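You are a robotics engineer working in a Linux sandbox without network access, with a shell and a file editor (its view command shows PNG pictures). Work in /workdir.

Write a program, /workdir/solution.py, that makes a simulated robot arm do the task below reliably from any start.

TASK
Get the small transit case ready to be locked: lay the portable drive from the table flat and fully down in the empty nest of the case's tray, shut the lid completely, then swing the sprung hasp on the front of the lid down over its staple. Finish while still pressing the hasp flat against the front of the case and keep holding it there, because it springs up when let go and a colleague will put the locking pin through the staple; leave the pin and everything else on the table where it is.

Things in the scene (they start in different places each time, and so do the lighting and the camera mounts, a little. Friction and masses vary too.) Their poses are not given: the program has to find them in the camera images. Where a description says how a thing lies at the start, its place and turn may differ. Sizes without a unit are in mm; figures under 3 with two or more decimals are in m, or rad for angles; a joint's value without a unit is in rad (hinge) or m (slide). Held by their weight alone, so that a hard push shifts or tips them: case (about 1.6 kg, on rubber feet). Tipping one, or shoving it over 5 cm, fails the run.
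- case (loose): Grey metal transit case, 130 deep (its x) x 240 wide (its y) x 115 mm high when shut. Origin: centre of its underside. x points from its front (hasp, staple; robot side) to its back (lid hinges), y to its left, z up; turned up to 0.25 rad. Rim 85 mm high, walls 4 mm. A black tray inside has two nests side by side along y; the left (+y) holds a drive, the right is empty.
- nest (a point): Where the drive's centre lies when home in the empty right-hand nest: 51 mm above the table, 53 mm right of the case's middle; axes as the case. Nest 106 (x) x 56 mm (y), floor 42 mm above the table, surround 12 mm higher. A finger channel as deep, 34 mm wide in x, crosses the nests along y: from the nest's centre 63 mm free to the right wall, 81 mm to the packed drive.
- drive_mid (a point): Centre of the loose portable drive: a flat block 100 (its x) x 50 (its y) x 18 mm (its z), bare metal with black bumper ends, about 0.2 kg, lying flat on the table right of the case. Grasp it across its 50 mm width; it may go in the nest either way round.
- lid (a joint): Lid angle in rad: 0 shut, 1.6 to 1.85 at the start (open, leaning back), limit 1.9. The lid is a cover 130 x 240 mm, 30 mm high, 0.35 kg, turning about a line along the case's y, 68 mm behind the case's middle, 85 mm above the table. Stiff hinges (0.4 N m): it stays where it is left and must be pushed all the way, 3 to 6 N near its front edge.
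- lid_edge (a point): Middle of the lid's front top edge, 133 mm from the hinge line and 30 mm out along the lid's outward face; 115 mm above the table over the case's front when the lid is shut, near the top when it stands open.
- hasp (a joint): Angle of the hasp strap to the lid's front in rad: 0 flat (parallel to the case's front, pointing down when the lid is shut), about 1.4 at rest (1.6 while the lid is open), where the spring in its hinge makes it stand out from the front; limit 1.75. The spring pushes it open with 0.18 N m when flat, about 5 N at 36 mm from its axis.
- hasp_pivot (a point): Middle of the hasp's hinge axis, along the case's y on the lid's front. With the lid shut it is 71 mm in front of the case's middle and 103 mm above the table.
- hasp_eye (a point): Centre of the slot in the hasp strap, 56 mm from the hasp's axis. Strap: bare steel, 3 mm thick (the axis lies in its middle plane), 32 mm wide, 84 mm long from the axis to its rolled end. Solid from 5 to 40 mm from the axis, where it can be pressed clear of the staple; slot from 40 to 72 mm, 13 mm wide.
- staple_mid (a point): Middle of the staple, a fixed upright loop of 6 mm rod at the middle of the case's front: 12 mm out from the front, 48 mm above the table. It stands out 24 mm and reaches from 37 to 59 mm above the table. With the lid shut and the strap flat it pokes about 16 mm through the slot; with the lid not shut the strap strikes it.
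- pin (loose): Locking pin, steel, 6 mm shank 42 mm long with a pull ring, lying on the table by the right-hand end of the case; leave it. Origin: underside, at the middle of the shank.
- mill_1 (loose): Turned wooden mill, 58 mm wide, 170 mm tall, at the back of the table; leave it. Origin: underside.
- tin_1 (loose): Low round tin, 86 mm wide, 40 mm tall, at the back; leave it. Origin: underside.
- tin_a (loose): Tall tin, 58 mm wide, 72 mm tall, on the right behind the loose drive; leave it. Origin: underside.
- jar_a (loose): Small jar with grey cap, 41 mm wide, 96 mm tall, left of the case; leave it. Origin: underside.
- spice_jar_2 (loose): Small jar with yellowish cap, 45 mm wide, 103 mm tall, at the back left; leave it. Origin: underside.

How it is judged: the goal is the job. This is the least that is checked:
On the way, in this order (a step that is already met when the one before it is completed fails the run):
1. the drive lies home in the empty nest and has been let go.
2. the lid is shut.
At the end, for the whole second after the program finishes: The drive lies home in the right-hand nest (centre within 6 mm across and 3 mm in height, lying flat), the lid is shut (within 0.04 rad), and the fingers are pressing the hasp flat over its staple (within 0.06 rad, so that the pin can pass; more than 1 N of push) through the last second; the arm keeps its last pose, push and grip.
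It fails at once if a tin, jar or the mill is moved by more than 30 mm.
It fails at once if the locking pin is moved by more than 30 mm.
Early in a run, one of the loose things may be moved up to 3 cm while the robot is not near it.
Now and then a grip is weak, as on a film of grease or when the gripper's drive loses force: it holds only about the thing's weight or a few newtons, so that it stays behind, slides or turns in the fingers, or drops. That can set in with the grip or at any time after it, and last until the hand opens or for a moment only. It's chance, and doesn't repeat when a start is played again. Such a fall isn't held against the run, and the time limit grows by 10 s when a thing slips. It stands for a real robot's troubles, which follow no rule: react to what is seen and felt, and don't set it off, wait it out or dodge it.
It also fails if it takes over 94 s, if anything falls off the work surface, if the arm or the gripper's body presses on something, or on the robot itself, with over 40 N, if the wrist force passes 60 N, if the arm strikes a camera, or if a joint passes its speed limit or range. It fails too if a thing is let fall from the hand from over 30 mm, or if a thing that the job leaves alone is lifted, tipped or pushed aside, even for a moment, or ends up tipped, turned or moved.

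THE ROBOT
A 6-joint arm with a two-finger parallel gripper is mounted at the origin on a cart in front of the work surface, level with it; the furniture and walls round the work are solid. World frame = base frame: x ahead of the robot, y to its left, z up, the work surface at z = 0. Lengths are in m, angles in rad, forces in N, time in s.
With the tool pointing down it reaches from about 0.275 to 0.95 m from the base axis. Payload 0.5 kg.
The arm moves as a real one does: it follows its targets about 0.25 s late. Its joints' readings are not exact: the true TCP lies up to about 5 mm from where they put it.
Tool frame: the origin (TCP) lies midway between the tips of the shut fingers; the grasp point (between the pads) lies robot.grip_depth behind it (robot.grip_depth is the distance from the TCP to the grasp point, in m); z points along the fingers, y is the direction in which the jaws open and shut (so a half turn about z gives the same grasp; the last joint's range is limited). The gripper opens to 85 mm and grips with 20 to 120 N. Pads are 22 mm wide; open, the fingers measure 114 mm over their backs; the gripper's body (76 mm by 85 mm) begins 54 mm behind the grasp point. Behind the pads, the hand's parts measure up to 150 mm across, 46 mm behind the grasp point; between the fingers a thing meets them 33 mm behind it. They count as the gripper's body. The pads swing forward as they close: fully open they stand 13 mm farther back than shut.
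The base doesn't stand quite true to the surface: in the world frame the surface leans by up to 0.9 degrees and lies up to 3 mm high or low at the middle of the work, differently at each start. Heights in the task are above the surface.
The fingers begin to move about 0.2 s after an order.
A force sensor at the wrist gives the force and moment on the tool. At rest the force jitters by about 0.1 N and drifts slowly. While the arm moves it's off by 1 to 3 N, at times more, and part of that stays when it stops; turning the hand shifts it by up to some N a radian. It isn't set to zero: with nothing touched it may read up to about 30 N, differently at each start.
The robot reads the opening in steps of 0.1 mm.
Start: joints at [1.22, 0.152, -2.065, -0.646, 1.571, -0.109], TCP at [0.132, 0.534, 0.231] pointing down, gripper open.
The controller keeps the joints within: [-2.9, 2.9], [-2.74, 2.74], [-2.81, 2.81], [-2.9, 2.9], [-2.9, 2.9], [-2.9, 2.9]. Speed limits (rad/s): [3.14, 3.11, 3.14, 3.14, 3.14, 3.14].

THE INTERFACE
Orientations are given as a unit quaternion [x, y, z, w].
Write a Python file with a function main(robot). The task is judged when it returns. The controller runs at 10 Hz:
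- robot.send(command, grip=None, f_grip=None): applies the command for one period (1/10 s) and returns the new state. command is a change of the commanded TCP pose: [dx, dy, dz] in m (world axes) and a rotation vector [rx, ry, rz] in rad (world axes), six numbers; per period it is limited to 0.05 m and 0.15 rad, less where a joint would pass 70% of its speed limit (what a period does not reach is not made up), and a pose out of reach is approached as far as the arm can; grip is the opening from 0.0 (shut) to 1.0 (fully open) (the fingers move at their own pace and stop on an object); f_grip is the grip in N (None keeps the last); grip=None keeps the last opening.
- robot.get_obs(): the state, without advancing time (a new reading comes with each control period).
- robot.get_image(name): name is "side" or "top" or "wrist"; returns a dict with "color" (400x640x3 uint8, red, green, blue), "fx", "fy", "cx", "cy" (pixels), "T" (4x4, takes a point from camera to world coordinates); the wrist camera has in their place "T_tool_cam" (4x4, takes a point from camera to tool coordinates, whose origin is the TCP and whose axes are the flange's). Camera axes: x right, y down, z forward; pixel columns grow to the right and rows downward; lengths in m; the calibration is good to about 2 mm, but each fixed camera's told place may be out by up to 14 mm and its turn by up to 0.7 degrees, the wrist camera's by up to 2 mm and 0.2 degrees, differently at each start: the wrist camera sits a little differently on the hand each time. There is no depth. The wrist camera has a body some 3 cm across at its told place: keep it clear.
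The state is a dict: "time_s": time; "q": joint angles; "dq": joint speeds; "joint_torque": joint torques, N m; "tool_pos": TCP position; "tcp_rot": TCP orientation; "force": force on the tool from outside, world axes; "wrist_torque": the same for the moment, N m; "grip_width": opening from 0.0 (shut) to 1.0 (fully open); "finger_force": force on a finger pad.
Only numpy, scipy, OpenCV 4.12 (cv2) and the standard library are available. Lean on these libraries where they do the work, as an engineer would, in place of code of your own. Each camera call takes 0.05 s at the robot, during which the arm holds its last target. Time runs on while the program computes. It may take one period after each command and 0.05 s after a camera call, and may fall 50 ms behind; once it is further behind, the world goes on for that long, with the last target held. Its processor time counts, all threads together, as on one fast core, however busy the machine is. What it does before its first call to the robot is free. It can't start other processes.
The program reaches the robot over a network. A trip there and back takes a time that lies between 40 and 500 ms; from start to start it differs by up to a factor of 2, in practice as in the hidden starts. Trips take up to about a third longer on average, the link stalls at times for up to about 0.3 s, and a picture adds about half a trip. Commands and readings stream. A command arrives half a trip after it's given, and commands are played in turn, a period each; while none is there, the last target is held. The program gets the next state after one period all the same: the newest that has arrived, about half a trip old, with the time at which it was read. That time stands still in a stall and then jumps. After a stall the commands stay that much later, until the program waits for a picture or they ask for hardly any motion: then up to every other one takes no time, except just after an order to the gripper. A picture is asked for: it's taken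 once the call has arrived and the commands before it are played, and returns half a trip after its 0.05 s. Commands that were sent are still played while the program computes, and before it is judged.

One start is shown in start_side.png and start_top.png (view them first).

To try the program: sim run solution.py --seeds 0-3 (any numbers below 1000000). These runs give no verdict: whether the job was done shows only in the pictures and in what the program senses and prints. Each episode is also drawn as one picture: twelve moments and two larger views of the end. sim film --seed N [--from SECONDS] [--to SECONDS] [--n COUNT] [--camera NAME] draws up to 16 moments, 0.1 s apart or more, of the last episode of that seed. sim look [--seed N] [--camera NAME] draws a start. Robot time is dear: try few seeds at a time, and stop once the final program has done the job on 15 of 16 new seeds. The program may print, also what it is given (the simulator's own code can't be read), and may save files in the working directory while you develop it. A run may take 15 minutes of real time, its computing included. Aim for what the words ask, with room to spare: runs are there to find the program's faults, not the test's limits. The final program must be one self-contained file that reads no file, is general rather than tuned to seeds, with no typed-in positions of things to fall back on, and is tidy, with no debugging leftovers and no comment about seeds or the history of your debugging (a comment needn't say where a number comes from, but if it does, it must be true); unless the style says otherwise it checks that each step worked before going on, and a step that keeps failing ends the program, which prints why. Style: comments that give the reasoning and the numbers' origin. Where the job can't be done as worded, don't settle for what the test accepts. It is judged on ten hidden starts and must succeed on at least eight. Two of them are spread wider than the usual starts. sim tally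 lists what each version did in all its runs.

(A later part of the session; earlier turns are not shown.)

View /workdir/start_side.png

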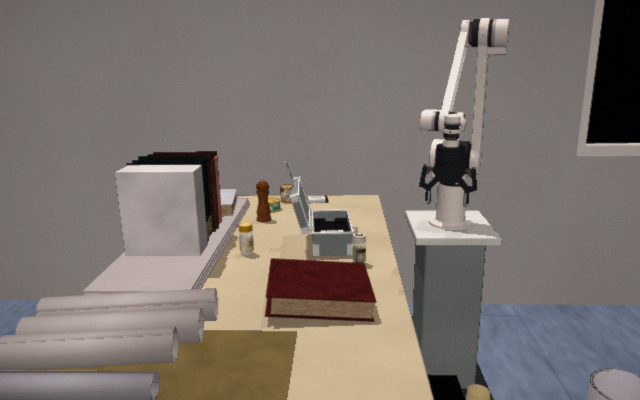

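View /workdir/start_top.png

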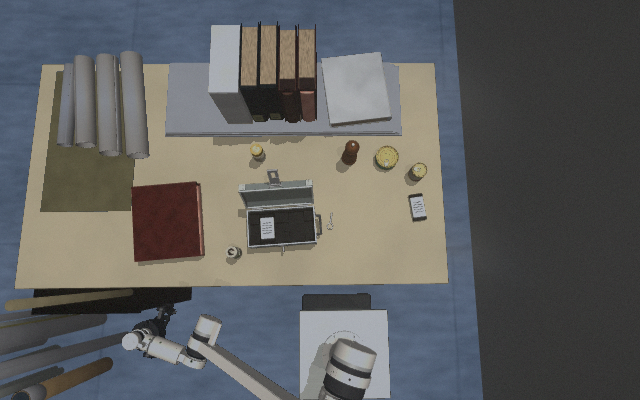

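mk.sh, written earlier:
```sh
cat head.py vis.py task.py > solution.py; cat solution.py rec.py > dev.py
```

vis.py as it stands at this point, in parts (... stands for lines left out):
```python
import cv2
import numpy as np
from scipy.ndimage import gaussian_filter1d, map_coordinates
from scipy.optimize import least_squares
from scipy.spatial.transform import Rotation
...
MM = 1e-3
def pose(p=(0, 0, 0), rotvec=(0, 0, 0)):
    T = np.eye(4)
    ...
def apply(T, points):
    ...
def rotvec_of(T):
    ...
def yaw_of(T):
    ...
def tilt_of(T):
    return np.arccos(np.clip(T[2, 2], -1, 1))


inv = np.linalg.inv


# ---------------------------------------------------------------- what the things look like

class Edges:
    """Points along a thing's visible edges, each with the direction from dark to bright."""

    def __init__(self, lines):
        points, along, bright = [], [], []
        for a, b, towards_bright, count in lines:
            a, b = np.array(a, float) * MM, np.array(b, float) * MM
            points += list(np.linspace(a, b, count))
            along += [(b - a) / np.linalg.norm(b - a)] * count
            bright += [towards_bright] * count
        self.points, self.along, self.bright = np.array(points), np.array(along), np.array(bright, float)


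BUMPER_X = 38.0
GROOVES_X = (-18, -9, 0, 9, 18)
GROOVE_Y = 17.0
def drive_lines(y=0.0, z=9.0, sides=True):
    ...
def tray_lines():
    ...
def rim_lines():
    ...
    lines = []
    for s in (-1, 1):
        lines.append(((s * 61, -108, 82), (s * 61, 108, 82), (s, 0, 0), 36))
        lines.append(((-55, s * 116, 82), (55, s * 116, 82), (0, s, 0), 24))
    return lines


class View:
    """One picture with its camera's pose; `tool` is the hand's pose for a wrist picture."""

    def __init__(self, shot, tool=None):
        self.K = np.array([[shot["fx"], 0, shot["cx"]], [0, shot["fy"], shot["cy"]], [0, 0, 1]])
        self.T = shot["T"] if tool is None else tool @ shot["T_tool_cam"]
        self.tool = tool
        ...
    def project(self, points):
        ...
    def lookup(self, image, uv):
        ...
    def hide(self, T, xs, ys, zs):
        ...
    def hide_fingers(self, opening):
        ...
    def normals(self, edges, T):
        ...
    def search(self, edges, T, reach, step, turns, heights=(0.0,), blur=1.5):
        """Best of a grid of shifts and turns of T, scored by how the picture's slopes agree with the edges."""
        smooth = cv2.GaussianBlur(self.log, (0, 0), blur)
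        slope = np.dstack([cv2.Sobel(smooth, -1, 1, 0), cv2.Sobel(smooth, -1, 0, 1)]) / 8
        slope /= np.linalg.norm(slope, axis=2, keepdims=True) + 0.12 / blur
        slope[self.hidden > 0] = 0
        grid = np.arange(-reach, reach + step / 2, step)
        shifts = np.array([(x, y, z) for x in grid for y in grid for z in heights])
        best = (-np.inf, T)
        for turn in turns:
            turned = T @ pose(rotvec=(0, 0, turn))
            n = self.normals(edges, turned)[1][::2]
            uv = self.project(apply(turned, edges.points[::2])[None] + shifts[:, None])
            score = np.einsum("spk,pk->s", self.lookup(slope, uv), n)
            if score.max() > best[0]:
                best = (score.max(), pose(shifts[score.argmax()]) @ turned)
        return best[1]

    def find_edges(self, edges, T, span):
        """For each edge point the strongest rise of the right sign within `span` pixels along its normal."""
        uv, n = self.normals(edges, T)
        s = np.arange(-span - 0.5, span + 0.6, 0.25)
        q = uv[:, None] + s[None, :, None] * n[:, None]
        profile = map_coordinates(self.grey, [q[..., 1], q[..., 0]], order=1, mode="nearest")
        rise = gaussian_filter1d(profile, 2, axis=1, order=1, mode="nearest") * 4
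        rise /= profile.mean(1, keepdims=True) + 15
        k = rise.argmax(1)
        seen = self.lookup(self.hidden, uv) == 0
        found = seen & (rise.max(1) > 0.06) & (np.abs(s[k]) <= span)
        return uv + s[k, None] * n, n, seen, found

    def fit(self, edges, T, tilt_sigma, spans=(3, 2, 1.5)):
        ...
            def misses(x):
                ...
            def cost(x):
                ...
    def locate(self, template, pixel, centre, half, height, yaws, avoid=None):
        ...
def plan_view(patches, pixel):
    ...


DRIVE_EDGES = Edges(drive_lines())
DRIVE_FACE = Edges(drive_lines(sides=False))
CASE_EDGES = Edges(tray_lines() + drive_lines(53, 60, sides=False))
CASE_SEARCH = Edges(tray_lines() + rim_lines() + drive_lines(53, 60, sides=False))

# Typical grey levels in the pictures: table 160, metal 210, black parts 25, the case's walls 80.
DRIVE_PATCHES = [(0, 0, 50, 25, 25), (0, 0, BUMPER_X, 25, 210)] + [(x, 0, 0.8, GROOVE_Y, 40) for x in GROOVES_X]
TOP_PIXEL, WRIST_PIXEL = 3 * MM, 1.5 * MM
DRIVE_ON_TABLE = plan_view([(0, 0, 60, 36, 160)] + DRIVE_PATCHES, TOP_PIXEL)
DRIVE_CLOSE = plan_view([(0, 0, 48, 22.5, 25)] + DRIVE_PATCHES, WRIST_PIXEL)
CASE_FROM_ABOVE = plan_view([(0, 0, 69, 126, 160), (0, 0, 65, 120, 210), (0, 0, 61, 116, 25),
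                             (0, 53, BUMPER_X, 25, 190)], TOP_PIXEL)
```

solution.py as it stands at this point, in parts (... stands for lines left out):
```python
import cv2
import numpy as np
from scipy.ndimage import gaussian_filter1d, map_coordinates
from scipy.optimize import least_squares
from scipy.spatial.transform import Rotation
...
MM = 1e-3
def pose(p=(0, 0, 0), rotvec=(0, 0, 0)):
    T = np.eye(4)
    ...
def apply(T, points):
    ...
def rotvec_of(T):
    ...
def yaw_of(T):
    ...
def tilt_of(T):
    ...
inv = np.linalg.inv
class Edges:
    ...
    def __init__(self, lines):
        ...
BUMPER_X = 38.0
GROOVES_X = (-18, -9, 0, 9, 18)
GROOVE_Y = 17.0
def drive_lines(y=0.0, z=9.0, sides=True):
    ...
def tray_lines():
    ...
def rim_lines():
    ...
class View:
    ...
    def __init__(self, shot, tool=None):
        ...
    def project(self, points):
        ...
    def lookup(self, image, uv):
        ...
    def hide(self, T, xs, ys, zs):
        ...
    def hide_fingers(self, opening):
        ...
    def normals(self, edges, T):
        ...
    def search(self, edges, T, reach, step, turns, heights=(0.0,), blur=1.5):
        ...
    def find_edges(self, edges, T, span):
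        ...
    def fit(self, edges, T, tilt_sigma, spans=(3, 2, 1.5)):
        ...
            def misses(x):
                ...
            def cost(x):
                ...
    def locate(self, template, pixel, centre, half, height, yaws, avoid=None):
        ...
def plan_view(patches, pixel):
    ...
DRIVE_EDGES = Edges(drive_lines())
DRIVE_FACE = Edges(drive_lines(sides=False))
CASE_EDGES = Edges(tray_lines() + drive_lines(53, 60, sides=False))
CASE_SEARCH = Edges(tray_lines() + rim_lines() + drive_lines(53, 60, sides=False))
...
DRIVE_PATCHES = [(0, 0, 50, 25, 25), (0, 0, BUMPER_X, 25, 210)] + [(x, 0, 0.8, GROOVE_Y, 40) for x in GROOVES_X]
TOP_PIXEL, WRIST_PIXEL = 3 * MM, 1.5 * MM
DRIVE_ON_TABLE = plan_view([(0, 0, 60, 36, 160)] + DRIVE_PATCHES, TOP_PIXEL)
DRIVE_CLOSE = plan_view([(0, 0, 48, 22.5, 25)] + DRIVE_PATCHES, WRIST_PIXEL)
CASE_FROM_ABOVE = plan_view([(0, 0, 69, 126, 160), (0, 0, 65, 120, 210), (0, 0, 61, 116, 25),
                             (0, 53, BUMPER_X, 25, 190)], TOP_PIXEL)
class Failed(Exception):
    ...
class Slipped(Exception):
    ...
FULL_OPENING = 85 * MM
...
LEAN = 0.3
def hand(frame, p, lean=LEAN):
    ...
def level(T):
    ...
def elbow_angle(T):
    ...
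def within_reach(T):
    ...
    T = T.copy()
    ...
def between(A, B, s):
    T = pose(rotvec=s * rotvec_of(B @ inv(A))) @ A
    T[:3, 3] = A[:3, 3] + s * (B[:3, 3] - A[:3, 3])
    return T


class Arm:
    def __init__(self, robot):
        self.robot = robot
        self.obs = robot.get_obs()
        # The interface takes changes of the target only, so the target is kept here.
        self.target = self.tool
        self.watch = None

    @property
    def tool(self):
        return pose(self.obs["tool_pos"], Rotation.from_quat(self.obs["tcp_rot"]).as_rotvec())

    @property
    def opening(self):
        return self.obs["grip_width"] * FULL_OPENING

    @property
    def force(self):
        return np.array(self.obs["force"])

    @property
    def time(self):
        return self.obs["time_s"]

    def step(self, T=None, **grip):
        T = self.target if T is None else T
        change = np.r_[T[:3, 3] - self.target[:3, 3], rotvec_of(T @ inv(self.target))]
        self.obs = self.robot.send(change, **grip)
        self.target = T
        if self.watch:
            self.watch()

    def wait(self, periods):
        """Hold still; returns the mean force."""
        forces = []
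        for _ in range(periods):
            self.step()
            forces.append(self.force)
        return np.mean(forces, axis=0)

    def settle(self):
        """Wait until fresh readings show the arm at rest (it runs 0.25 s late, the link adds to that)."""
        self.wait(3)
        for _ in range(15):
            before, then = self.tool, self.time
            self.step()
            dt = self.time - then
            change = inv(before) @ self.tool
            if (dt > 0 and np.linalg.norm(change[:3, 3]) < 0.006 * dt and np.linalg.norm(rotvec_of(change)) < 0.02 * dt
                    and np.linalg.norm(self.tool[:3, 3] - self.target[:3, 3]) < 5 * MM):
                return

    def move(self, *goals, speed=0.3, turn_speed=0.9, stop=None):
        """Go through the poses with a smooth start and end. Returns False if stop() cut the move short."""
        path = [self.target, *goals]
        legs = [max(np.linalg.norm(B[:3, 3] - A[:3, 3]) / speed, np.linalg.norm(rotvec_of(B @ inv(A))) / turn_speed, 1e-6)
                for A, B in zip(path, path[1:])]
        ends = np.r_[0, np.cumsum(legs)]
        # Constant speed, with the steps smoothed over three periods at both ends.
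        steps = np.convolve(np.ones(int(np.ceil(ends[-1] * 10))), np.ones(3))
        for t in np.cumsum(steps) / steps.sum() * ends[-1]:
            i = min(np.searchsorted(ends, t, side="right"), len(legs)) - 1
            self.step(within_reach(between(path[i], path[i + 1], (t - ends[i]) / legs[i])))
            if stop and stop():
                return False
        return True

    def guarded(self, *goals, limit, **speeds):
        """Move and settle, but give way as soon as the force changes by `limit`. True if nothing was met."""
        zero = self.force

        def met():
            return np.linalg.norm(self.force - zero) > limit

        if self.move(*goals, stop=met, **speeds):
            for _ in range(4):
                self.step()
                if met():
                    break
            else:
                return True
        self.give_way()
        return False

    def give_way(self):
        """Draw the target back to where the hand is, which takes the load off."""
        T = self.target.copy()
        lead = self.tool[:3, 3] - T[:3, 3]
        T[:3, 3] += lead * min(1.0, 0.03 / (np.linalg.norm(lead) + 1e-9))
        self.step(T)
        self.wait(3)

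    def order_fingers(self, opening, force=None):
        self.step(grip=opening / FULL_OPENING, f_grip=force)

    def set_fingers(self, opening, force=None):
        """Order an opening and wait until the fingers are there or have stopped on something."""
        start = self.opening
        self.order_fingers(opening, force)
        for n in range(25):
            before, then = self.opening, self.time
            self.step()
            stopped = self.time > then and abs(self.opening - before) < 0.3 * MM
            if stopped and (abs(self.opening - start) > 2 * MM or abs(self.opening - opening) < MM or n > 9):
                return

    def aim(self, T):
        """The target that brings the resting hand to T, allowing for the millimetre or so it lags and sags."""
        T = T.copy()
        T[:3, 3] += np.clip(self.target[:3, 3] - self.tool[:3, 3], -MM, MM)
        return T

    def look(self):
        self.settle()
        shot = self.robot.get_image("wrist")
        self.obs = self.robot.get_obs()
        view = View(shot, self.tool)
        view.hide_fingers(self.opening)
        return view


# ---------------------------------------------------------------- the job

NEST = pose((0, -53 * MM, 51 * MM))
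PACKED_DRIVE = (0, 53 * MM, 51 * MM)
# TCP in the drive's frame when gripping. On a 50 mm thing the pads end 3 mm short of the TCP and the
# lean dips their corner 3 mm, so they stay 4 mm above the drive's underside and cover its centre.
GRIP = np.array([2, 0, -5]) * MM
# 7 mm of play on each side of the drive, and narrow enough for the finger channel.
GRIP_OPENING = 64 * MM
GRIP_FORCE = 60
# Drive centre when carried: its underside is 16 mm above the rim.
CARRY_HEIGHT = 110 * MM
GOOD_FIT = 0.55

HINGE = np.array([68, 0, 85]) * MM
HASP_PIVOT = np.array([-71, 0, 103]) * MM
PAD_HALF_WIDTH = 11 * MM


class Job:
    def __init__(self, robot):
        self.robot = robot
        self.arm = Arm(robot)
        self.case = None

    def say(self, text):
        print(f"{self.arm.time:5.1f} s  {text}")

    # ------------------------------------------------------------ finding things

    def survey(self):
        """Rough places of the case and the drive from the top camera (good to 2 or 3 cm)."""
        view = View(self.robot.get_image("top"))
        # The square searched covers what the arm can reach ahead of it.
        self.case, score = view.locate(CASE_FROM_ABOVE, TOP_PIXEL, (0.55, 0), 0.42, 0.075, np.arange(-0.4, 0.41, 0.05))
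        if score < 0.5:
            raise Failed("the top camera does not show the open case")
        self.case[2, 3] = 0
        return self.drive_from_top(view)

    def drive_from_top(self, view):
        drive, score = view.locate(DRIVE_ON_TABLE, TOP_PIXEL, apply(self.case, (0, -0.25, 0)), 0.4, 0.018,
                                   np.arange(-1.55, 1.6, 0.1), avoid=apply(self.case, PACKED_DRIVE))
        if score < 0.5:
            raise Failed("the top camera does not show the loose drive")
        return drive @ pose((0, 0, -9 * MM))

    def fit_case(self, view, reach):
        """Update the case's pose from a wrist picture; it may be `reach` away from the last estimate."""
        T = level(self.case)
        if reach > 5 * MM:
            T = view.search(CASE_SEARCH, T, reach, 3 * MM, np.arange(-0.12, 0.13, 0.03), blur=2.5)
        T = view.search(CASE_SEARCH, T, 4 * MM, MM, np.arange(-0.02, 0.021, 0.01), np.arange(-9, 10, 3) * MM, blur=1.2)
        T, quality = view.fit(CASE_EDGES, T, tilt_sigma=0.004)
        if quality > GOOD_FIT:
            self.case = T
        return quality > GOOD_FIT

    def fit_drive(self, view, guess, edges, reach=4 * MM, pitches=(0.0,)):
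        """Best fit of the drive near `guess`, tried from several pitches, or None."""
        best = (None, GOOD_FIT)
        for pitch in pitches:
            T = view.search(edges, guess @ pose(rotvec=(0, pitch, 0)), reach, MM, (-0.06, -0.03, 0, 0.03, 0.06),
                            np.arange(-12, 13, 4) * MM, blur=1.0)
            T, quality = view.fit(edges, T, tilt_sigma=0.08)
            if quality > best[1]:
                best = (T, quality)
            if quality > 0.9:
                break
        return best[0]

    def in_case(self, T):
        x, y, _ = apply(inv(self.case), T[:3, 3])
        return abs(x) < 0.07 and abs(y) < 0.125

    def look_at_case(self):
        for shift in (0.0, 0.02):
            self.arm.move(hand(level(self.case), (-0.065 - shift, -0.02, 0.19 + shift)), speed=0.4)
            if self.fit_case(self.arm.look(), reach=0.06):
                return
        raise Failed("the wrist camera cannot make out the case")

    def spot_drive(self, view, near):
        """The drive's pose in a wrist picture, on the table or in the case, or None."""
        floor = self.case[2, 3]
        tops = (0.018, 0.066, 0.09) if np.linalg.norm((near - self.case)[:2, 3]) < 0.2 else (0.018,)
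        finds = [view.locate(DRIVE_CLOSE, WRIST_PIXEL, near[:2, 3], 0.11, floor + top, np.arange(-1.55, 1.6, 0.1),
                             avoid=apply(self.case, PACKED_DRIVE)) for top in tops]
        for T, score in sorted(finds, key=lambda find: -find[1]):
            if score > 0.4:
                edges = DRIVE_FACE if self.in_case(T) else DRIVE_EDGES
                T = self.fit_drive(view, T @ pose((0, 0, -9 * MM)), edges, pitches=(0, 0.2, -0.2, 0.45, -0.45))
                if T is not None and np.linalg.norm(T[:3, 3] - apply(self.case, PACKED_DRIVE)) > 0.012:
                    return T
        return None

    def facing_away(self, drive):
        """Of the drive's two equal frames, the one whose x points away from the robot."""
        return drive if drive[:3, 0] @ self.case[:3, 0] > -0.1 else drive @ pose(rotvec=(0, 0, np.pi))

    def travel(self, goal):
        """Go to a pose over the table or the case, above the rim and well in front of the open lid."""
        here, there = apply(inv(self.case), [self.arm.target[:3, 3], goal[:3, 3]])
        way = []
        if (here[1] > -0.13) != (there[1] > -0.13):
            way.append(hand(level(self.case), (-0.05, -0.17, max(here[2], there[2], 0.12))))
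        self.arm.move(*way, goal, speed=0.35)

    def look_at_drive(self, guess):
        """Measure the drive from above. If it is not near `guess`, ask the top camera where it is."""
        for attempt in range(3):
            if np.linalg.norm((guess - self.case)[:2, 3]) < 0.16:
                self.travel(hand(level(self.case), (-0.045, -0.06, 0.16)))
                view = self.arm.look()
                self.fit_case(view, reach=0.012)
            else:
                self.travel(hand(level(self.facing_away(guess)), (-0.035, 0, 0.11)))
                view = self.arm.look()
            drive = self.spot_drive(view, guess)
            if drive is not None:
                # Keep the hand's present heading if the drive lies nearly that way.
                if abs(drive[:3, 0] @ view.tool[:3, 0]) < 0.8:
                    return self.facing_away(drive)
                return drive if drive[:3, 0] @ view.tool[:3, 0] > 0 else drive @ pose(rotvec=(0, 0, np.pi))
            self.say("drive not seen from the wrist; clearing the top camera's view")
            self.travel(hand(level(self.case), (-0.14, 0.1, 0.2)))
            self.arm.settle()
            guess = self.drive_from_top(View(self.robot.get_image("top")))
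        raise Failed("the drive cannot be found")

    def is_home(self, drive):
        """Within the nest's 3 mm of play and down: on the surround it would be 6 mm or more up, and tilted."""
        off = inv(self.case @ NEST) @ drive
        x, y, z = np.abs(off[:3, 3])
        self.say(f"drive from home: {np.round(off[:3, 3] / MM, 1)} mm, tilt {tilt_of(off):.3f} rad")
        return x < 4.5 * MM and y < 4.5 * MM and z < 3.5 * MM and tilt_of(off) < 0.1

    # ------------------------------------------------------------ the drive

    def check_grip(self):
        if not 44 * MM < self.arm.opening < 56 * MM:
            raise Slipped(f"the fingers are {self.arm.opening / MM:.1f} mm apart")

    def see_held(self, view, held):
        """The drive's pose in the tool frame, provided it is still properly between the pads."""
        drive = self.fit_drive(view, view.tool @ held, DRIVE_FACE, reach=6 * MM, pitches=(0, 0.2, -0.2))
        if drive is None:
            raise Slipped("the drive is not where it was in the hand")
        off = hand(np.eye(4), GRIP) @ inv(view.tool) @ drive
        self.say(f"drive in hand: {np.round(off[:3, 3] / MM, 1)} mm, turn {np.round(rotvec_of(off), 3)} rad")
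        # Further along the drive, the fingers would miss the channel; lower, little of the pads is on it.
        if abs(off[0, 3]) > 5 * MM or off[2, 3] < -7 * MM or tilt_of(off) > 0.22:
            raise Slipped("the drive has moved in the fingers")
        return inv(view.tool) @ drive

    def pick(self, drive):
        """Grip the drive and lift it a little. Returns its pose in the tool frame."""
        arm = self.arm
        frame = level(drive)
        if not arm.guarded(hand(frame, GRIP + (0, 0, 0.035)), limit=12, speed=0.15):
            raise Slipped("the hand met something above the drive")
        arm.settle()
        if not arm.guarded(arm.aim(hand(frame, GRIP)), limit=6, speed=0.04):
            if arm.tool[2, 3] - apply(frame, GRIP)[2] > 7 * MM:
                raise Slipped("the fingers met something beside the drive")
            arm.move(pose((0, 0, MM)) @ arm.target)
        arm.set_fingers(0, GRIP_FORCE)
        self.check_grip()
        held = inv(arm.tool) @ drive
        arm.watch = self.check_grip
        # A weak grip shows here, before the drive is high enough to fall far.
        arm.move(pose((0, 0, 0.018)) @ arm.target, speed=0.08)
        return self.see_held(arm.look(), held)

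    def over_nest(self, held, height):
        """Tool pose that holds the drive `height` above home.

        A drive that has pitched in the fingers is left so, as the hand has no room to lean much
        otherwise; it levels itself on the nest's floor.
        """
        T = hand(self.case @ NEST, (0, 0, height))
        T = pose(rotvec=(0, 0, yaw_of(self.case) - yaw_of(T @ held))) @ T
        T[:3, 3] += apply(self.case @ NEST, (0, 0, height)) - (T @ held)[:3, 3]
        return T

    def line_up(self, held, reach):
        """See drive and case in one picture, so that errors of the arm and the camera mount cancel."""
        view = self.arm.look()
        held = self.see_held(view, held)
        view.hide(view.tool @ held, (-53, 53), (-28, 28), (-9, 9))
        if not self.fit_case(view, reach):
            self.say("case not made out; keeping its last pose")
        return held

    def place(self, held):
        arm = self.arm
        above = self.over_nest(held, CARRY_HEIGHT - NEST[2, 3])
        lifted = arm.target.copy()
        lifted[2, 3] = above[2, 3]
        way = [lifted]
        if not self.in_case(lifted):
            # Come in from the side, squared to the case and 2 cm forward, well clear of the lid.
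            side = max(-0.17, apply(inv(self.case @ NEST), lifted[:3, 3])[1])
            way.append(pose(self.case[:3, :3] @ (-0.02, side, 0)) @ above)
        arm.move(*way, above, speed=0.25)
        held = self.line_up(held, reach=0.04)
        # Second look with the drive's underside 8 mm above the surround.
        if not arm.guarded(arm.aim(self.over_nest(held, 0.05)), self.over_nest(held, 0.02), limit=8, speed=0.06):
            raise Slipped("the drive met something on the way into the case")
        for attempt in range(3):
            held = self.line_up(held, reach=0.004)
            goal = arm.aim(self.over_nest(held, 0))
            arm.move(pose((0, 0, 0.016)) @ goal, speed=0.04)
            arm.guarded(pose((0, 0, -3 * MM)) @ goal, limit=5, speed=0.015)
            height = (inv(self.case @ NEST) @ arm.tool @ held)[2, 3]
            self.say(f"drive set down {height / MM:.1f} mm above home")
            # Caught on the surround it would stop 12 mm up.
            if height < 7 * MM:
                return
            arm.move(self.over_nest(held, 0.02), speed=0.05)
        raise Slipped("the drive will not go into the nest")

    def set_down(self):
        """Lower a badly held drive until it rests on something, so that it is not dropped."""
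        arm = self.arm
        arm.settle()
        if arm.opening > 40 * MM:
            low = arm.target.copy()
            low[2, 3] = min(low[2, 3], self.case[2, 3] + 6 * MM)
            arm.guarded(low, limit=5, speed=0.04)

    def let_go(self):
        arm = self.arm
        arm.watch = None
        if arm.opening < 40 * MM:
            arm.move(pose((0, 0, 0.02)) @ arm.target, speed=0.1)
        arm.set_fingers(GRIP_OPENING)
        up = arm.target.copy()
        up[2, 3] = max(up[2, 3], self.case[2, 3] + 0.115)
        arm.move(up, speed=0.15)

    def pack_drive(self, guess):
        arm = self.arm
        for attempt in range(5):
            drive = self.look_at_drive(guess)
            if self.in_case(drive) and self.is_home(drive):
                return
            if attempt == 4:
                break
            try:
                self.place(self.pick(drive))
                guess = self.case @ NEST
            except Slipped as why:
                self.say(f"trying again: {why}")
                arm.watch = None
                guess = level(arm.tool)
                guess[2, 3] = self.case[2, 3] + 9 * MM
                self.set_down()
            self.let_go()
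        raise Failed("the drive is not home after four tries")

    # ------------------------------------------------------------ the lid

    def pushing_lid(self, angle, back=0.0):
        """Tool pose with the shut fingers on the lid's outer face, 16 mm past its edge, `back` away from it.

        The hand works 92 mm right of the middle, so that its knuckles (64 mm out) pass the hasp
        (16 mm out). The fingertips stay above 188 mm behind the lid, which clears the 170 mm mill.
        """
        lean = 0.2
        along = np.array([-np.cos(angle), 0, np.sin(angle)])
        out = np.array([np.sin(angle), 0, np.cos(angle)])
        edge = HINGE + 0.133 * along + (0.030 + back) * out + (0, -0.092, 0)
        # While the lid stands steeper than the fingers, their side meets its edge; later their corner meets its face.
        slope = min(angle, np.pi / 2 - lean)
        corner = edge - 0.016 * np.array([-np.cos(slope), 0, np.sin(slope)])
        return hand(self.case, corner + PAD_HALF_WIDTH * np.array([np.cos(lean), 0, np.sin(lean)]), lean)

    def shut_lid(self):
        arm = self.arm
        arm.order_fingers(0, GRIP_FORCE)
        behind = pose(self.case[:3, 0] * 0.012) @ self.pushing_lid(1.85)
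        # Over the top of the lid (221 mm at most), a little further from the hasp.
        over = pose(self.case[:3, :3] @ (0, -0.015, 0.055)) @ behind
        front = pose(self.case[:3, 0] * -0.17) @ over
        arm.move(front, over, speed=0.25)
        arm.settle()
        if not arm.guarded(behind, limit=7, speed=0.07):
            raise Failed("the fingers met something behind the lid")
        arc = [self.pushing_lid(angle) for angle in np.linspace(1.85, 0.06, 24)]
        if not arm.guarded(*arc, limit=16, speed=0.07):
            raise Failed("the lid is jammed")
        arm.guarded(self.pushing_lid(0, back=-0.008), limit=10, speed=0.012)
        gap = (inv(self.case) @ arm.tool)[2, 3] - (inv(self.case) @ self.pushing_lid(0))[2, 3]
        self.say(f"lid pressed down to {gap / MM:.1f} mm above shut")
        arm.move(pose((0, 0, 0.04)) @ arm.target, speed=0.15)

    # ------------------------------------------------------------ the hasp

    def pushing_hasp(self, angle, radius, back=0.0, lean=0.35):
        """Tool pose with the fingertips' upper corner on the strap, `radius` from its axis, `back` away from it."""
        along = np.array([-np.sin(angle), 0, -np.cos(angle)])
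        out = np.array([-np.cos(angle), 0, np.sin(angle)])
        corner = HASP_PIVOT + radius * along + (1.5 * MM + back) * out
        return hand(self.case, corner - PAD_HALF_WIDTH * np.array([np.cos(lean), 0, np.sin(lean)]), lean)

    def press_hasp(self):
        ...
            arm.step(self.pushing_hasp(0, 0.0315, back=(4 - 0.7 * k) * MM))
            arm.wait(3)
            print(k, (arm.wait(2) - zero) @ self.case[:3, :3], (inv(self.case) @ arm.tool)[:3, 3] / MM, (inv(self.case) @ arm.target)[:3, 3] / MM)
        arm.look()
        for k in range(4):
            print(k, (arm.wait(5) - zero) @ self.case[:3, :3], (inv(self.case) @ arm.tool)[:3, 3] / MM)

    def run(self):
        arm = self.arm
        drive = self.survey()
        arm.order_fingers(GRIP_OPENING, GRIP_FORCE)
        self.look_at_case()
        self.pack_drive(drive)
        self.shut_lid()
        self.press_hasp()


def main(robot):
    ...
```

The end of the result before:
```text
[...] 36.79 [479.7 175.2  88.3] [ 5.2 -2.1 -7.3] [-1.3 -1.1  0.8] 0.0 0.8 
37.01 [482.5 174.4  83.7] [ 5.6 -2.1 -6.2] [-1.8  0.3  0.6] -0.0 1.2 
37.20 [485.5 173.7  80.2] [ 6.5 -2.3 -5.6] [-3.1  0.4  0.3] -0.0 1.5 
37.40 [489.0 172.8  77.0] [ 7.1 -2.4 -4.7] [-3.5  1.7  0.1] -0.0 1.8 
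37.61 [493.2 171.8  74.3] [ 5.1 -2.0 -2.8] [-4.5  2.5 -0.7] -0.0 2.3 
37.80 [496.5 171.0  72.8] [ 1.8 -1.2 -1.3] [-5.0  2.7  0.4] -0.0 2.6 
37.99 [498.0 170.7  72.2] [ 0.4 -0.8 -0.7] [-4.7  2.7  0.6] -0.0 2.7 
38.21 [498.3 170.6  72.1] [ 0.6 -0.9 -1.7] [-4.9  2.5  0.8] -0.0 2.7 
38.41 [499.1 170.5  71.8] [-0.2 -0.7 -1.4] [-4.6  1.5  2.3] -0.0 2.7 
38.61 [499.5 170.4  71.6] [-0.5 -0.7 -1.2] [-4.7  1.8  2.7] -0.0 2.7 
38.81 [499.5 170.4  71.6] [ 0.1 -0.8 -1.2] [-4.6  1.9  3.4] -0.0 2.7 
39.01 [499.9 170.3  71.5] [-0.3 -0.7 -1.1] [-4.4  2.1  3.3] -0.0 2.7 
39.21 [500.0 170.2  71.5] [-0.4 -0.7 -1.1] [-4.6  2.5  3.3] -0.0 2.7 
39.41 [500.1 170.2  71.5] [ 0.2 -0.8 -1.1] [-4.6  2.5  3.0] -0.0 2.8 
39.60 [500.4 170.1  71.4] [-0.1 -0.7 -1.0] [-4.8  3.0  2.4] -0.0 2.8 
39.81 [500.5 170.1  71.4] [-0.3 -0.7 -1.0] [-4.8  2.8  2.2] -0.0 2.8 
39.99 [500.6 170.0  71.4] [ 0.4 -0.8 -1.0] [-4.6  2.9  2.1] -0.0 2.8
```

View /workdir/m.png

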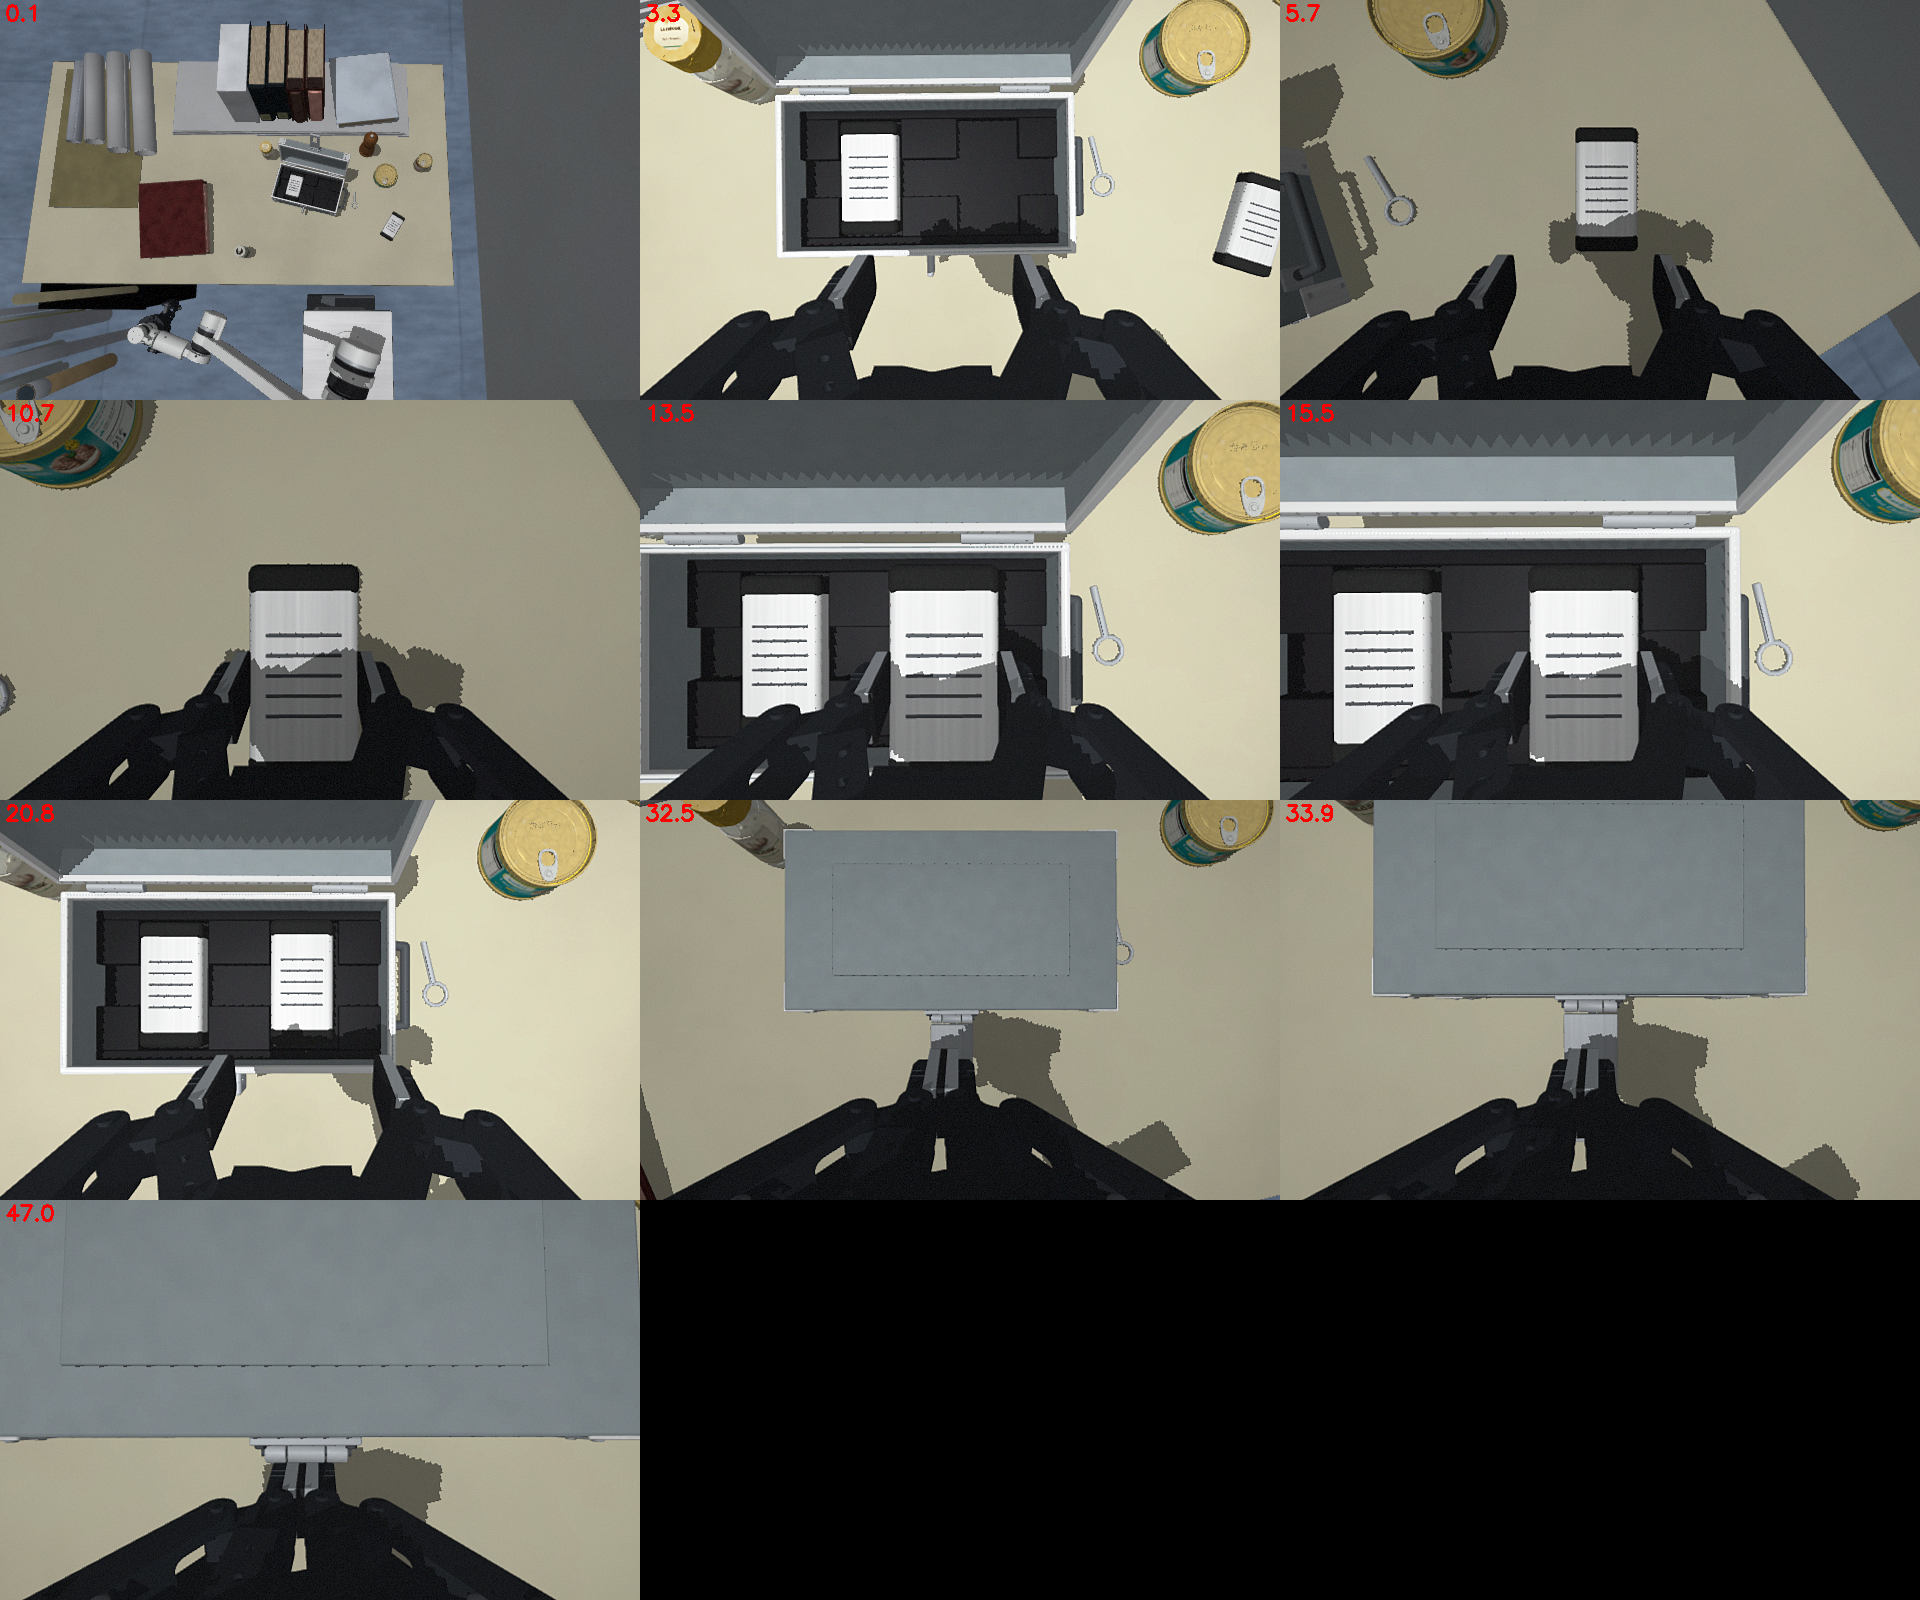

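```bash
cd /workdir; python3 - <<'E'
def rep(s,a,b):
    assert s.count(a)==1,a
    return s.replace(a,b)
def span(s,a,b,new):
    i=s.index(a);j=s.index(b,i);return s[:i]+new+s[j:]
s=open('vis.py').read()
s=rep(s,'''    """Points along a thing's visible edges, each with the direction from dark to bright."""

    def __init__(self, lines):
''','''    """Points along a thing's visible edges, each with the direction from dark to bright.

    A line is (start, end, that direction, number of points), in mm. With signed=False either side
    may be the brighter one.
    """

    def __init__(self, lines, signed=True):
        self.signed = signed
''')
s=rep(s,'''            score = np.einsum("spk,pk->s", self.lookup(slope, uv), n)
''','''            agreement = np.einsum("spk,pk->sp", self.lookup(slope, uv), n)
            score = (agreement if edges.signed else np.abs(agreement)).sum(1)
''')
s=rep(s,'''        k = rise.argmax(1)
''','''        rise = rise if edges.signed else np.abs(rise)
        k = rise.argmax(1)
''')
s=rep(s,'class View:','''def lid_lines():
    """Outline of the shut lid's top, without the corner caps and the hasp's plate."""
    lines = [((65, -100, 115), (65, 100, 115), (1, 0, 0), 40)]
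    for s in (-1, 1):
        lines.append(((-65, s * 28, 115), (-65, s * 95, 115), (-1, 0, 0), 20))
        lines.append(((-55, s * 120, 115), (55, s * 120, 115), (0, s, 0), 36))
    return lines


class View:''')
s=rep(s,'''
# Typical grey''','''# The grey lid is darker than the lit table but brighter than a shadow on it.
LID_EDGES = Edges(lid_lines(), signed=False)

# Typical grey''')
open('vis.py','w').write(s)

s=open('task.py').read()
s=span(s,'    def settle(self):','    def move(','''    def settle(self, stop=None):
        """Wait until fresh readings show the arm at rest. Returns False if stop() cut the wait short."""
        for n in range(18):
            before, then = self.tool, self.time
            self.step()
            if stop and stop():
                return False
            dt = self.time - then
            change = inv(before) @ self.tool
            still = np.linalg.norm(change[:3, 3]) < 0.006 * dt and np.linalg.norm(rotvec_of(change)) < 0.02 * dt
            # The arm runs 0.25 s late and the link adds to that, so the first readings say nothing.
            if n >= 3 and still and np.linalg.norm(self.tool[:3, 3] - self.target[:3, 3]) < 5 * MM:
                break
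        return True

    def wait_for_news(self, then):
        """Hold still through a stall of the link, so as not to press on blindly."""
        for _ in range(10):
            if self.time > then:
                return
            self.step()

''')
s=rep(s,'''            self.step(within_reach(between(path[i], path[i + 1], (t - ends[i]) / legs[i])))
            if stop and stop():
                return False
''','''            then = self.time
            self.step(within_reach(between(path[i], path[i + 1], (t - ends[i]) / legs[i])))
            if stop:
                self.wait_for_news(then)
                if stop():
                    return False
''')
s=span(s,'        if self.move(*goals, stop=met','    def order_fingers','''        if self.move(*goals, stop=met, **speeds) and self.settle(stop=met):
            return True
        # The arm is stiff (over 10 N a mm) and has run on since that reading, so go back a little past it.
        push = self.force - zero
        self.contact = self.tool
        T = self.target.copy()
        back = self.contact[:3, 3] + MM * push / np.linalg.norm(push) - T[:3, 3]
        T[:3, 3] += back * min(1.0, 0.03 / np.linalg.norm(back))
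        self.step(T)
        self.wait(3)
        return False

''')
s=rep(s,'''        self.watch = None

    @property''','''        # Called after every period while something must be kept an eye on.
        self.watch = None
        # Tool pose at which a guarded move last met something.
        self.contact = None

    @property''')
s=rep(s,'''            arm.move(pose((0, 0, MM)) @ arm.target)
''','')
s=rep(s,'''limit=12, speed=0.15):
            raise Slipped("the hand met something above the drive")
        arm.settle()
''','''limit=10, speed=0.12):
            raise Slipped("the hand met something above the drive")
''')
s=rep(s,'''        # Further along the drive, the fingers would miss the channel; lower, little of the pads is on it.
        if abs(off[0, 3]) > 5 * MM or off[2, 3] < -7 * MM or tilt_of(off) > 0.22:
''','''        # A larger shift along the drive would take the camera too near the lid; a larger tilt, a corner too near the rim.
        if abs(off[0, 3]) > 10 * MM or off[2, 3] < -10 * MM or tilt_of(off) > 0.22:
''')
s=rep(s,'''        arm.move(*way, above, speed=0.25)
''','''        if not arm.guarded(*way, above, limit=12, speed=0.25):
            raise Slipped("the drive met something on the way to the case")
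''')
s=rep(s,"limit=5, speed=0.015)","limit=4, speed=0.012)")
s=span(s,'    def shut_lid(self):','    # ------------------------------------------------------------ the hasp','''    def swing_lid(self):
        """Push the lid round from its widest angle; the fingers pick it up wherever it stands."""
        arm = self.arm
        behind = pose(self.case[:3, 0] * 0.012) @ self.pushing_lid(1.85)
        # Over the top of the lid (221 mm at most), a little further from the hasp.
        over = pose(self.case[:3, :3] @ (0, -0.015, 0.055)) @ behind
        front = pose(self.case[:3, 0] * -0.17) @ over
        arm.move(front, over, speed=0.25)
        arm.settle()
        if not arm.guarded(behind, limit=7, speed=0.06):
            self.say("the fingers met something behind the lid")
            return False
        # The hinges take up to 6 N; twice that means something is in the way.
        arc = [self.pushing_lid(angle) for angle in np.linspace(1.85, 0.035, 24)]
        if arm.guarded(*arc, limit=13, speed=0.07) and arm.guarded(self.pushing_lid(0, back=-0.007), limit=5, speed=0.005):
            self.say("no lid felt under the fingers")
            return False
        gap = (inv(self.case) @ arm.contact)[2, 3] - (inv(self.case) @ self.pushing_lid(0))[2, 3]
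        self.say(f"lid stopped {gap / MM:.1f} mm above shut")
        return gap < 4 * MM

    def see_lid_shut(self, view):
        """Fit the lid's top. Updates the case's place, as pushing may have shifted it; None if it is not seen."""
        T = view.search(LID_EDGES, self.case, 0.03, 3 * MM, np.arange(-0.15, 0.16, 0.03), blur=2.5)
        T = view.search(LID_EDGES, T, 3 * MM, MM, np.arange(-0.02, 0.021, 0.01), np.arange(-6, 7, 2) * MM, blur=1.2)
        T, quality = view.fit(LID_EDGES, T, tilt_sigma=0.01)
        if quality < GOOD_FIT:
            return None
        x, y, z = apply(inv(self.case) @ T, (0, 0, 0.115))
        front = apply(inv(self.case) @ T, (-0.065, 0, 0.115))[2] - 0.115
        turn = yaw_of(inv(self.case) @ T)
        self.say(f"lid's front seen {front / MM:.1f} mm above shut; case shifted {x / MM:.1f}, {y / MM:.1f} mm, {turn:.3f} rad")
        self.case = self.case @ pose((x, y, 0), (0, 0, turn))
        # 0.04 rad would be 5 mm at the front.
        return front < 4.5 * MM

    def shut_lid(self):
        arm = self.arm
        arm.order_fingers(0, GRIP_FORCE)
        for attempt in range(3):
            felt_shut = self.swing_lid()
            up = arm.target.copy()
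            up[2, 3] = self.case[2, 3] + (0.15 if felt_shut else 0.25)
            arm.move(up, hand(self.case, (-0.07, 0, 0.19) if felt_shut else (-0.10, -0.10, 0.25)), speed=0.2)
            view = arm.look()
            seen_shut = self.see_lid_shut(view)
            if seen_shut or (felt_shut and seen_shut is None):
                return
            self.fit_case(view, reach=0.04)
        raise Failed("the lid does not shut")

''')
s=span(s,'    def pushing_hasp(','    def run(self):','''    def pushing_hasp(self, angle, radius, back=0.0):
        """Tool pose with the fingertips' upper corner on the strap, `radius` from its axis, `back` away from it."""
        along = np.array([-np.sin(angle), 0, -np.cos(angle)])
        out = np.array([-np.cos(angle), 0, np.sin(angle)])
        corner = HASP_PIVOT + radius * along + (1.5 * MM + back) * out
        return hand(self.case, corner - PAD_HALF_WIDTH * np.array([np.cos(LEAN), 0, np.sin(LEAN)]))

    def swing_hasp(self):
        """Swing the strap down and press until it is felt to lie on its stop. True if it does.

        The fingertips slide outwards along the strap all the way, so that their friction pulls the
        lid down and loads the case's feet instead of lifting them. They end 33 mm from the axis: on
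        the solid part, and 6 mm above the staple.
        """
        arm = self.arm
        inwards = self.case[:3, 0]
        arm.move(self.pushing_hasp(1.5, 0.025, back=0.03), self.pushing_hasp(1.5, 0.025, back=0.008), speed=0.12)
        arm.settle()
        free = arm.wait(3)
        arc = [self.pushing_hasp(a, r) for a, r in np.linspace((1.5, 0.025), (0.13, 0.030), 14)]
        if not arm.guarded(*arc, limit=12, speed=0.025):
            self.say("the hasp met something before it was down")
            return False

        def push(force):
            return (free - force) @ inwards

        # The spring's force (about 5 N) grows by only 0.2 N a mm, so a rise of 2.5 N is the stop.
        # Pushing much harder is no use: the case slides at about 10 N.
        spring = push(arm.wait(3))
        if spring < 2:
            self.say("the hasp is not under the fingers")
            return False
        for back in np.arange(4, -8, -0.25):
            then = arm.time
            arm.step(self.pushing_hasp(0, np.interp(back, (-2, 4), (33, 30)) * MM, back * MM))
            arm.wait_for_news(then)
            if push(arm.force) > spring + 2.5:
                arm.wait(4)
                held = push(arm.wait(4))
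                if held > spring + 2:
                    depth = (self.pushing_hasp(0, 0.033) - arm.tool)[:3, 3] @ inwards
                    self.say(f"hasp on its stop, {depth / MM:.1f} mm from where expected: "
                             f"{held:.1f} N, of which the spring takes about {spring:.1f}")
                    # Stopped this early, the strap would be lying on the staple and not over it.
                    return depth < 3 * MM
        self.say(f"no stop felt: {push(arm.force):.1f} N, spring {spring:.1f} N")
        return False

    def press_hasp(self):
        arm = self.arm
        for attempt in range(3):
            if self.swing_hasp():
                return
            if attempt < 2:
                # Let the strap up the way it came, then see where the case is now.
                arm.move(*[self.pushing_hasp(a, 0.03, back=0.004) for a in np.linspace(0.3, 1.5, 6)], speed=0.05)
                arm.move(hand(self.case, (-0.09, 0, 0.14)), hand(self.case, (-0.07, 0, 0.19)), speed=0.2)
                if self.see_lid_shut(arm.look()) is False:
                    self.shut_lid()
        raise Failed("the hasp was not felt to lie flat")

''')
s=rep(s,'''        self.press_hasp()
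''','''        self.press_hasp()
        self.say("holding the hasp flat for the pin")
''')
open('task.py','w').write(s)
s=open('rec.py').read()
s=rep(s,"    name='d/","""    if PROBE:
        d=Rotation.from_quat(r.L[-1][0]['tcp_rot']).as_matrix()[:,0]*[1,1,0];d/=np.linalg.norm(d);f0=r.L[-1][0]['force'];out=[]
        for k in range(24):
            o=r.send(np.r_[d*(.0004 if k>5 and k<18 else 0),0,0,0]);out.append((f0-o['force'])@d)
        print('probe',np.array(out[::2]))
    name='d/""")
open('rec.py','w').write(s+"PROBE=True\n")
E
sh mk.sh; sim run dev.py --seeds 1-4
```

```text
seed 1: ran (45.61 s, 0.86 s of it while the program computed)
  peaks (forces smoothed over 0.04 s; joint_speed as a share of its limit): {'wrist_N': 21.15, 'joint_speed': 0.32}
  printed:
     10.8 s  drive in hand: [-0.2  2.2 -7.9] mm, turn [-0.01  0.05  0.01] rad
     14.1 s  drive in hand: [-0.2  2.1 -7.9] mm, turn [-0.02  0.05  0.01] rad
     16.3 s  drive in hand: [-0.1  2.3 -7.9] mm, turn [-0.01  0.03  0.  ] rad
     19.0 s  drive set down 0.7 mm above home
     21.6 s  drive from home: [ 0.9 -0.   0.6] mm, tilt 0.017 rad
     32.0 s  lid stopped -0.7 mm above shut
     33.8 s  lid's front seen -0.5 mm above shut; case shifted 0.3, -0.4 mm, -0.004 rad
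     41.8 s  hasp on its stop, -0.7 mm from where expected: 13.6 N, of which the spring takes about 4.6
     41.8 s  holding the hasp flat for the pin
    probe [ 0.14 -0.12 -0.25 -0.29 -0.13 -2.06 -2.04 -2.36 -2.36 -2.79 -2.97 -2.53]
    d/r52672.pkl
seed 2: ran (45.72 s, 0.87 s of it while the program computed)
  peaks (forces smoothed over 0.04 s; joint_speed as a share of its limit): {'wrist_N': 25.42, 'joint_speed': 0.47}
  printed:
     10.8 s  drive in hand: [-0.1  0.5 -0.9] mm, turn [-0.01  0.    0.  ] rad
     14.1 s  drive in hand: [-0.   0.4 -0.8] mm, turn [-0.01 -0.    0.  ] rad
     16.1 s  drive in hand: [ 0.   0.5 -1. ] mm, turn [-0.01 -0.01  0.  ] rad
     18.9 s  drive set down 0.5 mm above home
     21.5 s  drive from home: [-0.   0.8  0.7] mm, tilt 0.015 rad
     32.3 s  lid stopped -1.2 mm above shut
     34.1 s  lid's front seen -1.5 mm above shut; case shifted -0.1, -0.4 mm, 0.003 rad
     42.0 s  hasp on its stop, -1.4 mm from where expected: 13.1 N, of which the spring takes about 5.7
     42.0 s  holding the hasp flat for the pin
    probe [-0.27 -0.14 -0.18 -0.1   0.51  3.87  1.52  1.05  1.39  1.2   1.33  1.22]
    d/r52672.pkl
seed 3: ran (46.78 s, 0.91 s of it while the program computed)
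  peaks (forces smoothed over 0.04 s; joint_speed as a share of its limit): {'wrist_N': 18.11, 'joint_speed': 0.3}
  printed:
     11.2 s  drive in hand: [ 0.7  0.9 -0.6] mm, turn [0.01 0.   0.01] rad
     14.9 s  drive in hand: [ 0.8  1.  -0.3] mm, turn [ 0.01 -0.    0.  ] rad
     17.1 s  drive in hand: [-0.2  0.4  5.5] mm, turn [-0.01  0.18  0.  ] rad
     19.4 s  drive set down 6.1 mm above home
     22.1 s  drive from home: [ 0.3  1.1 -0.3] mm, tilt 0.041 rad
     33.0 s  lid stopped -3.3 mm above shut
     34.9 s  lid's front seen -2.3 mm above shut; case shifted -1.7, -0.3 mm, -0.012 rad
     43.0 s  hasp on its stop, -1.2 mm from where expected: 11.1 N, of which the spring takes about 5.9
     43.0 s  holding the hasp flat for the pin
    probe [-0.19  0.03  0.1   0.17 -0.01 -0.74 -0.96 -1.04 -1.34 -1.23 -1.06 -0.97]
    d/r52672.pkl
seed 4: ran (45.36 s, 0.84 s of it while the program computed)
  peaks (forces smoothed over 0.04 s; joint_speed as a share of its limit): {'wrist_N': 22.98, 'joint_speed': 0.48}
  printed:
     11.2 s  drive in hand: [-0.2  0.9 -1.3] mm, turn [0.01 0.02 0.01] rad
     14.7 s  drive in hand: [-0.1  0.9 -1.5] mm, turn [0.01 0.01 0.01] rad
     16.8 s  drive in hand: [-0.1  0.9 -1.6] mm, turn [0.01 0.01 0.01] rad
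     19.4 s  drive set down 1.1 mm above home
     21.9 s  drive from home: [0.5 0.8 1.3] mm, tilt 0.006 rad
     31.9 s  lid stopped 1.0 mm above shut
     33.7 s  lid's front seen -0.7 mm above shut; case shifted 0.6, 0.5 mm, -0.001 rad
     41.6 s  hasp on its stop, 0.8 mm from where expected: 13.4 N, of which the spring takes about 4.7
     41.6 s  holding the hasp flat for the pin
    probe [ 0.07  0.3   0.24  0.02  0.06  2.87 -0.85 -1.28 -0.94 -0.95 -1.03 -1.37]
    d/r52672.pkl
seed 1 drawn, picture: /workdir/pics/film_7_1.png
seed 2 drawn, picture: /workdir/pics/film_7_2.png
seed 3 drawn, picture: /workdir/pics/film_7_3.png
seed 4 drawn, picture: /workdir/pics/film_7_4.png
4 run
```

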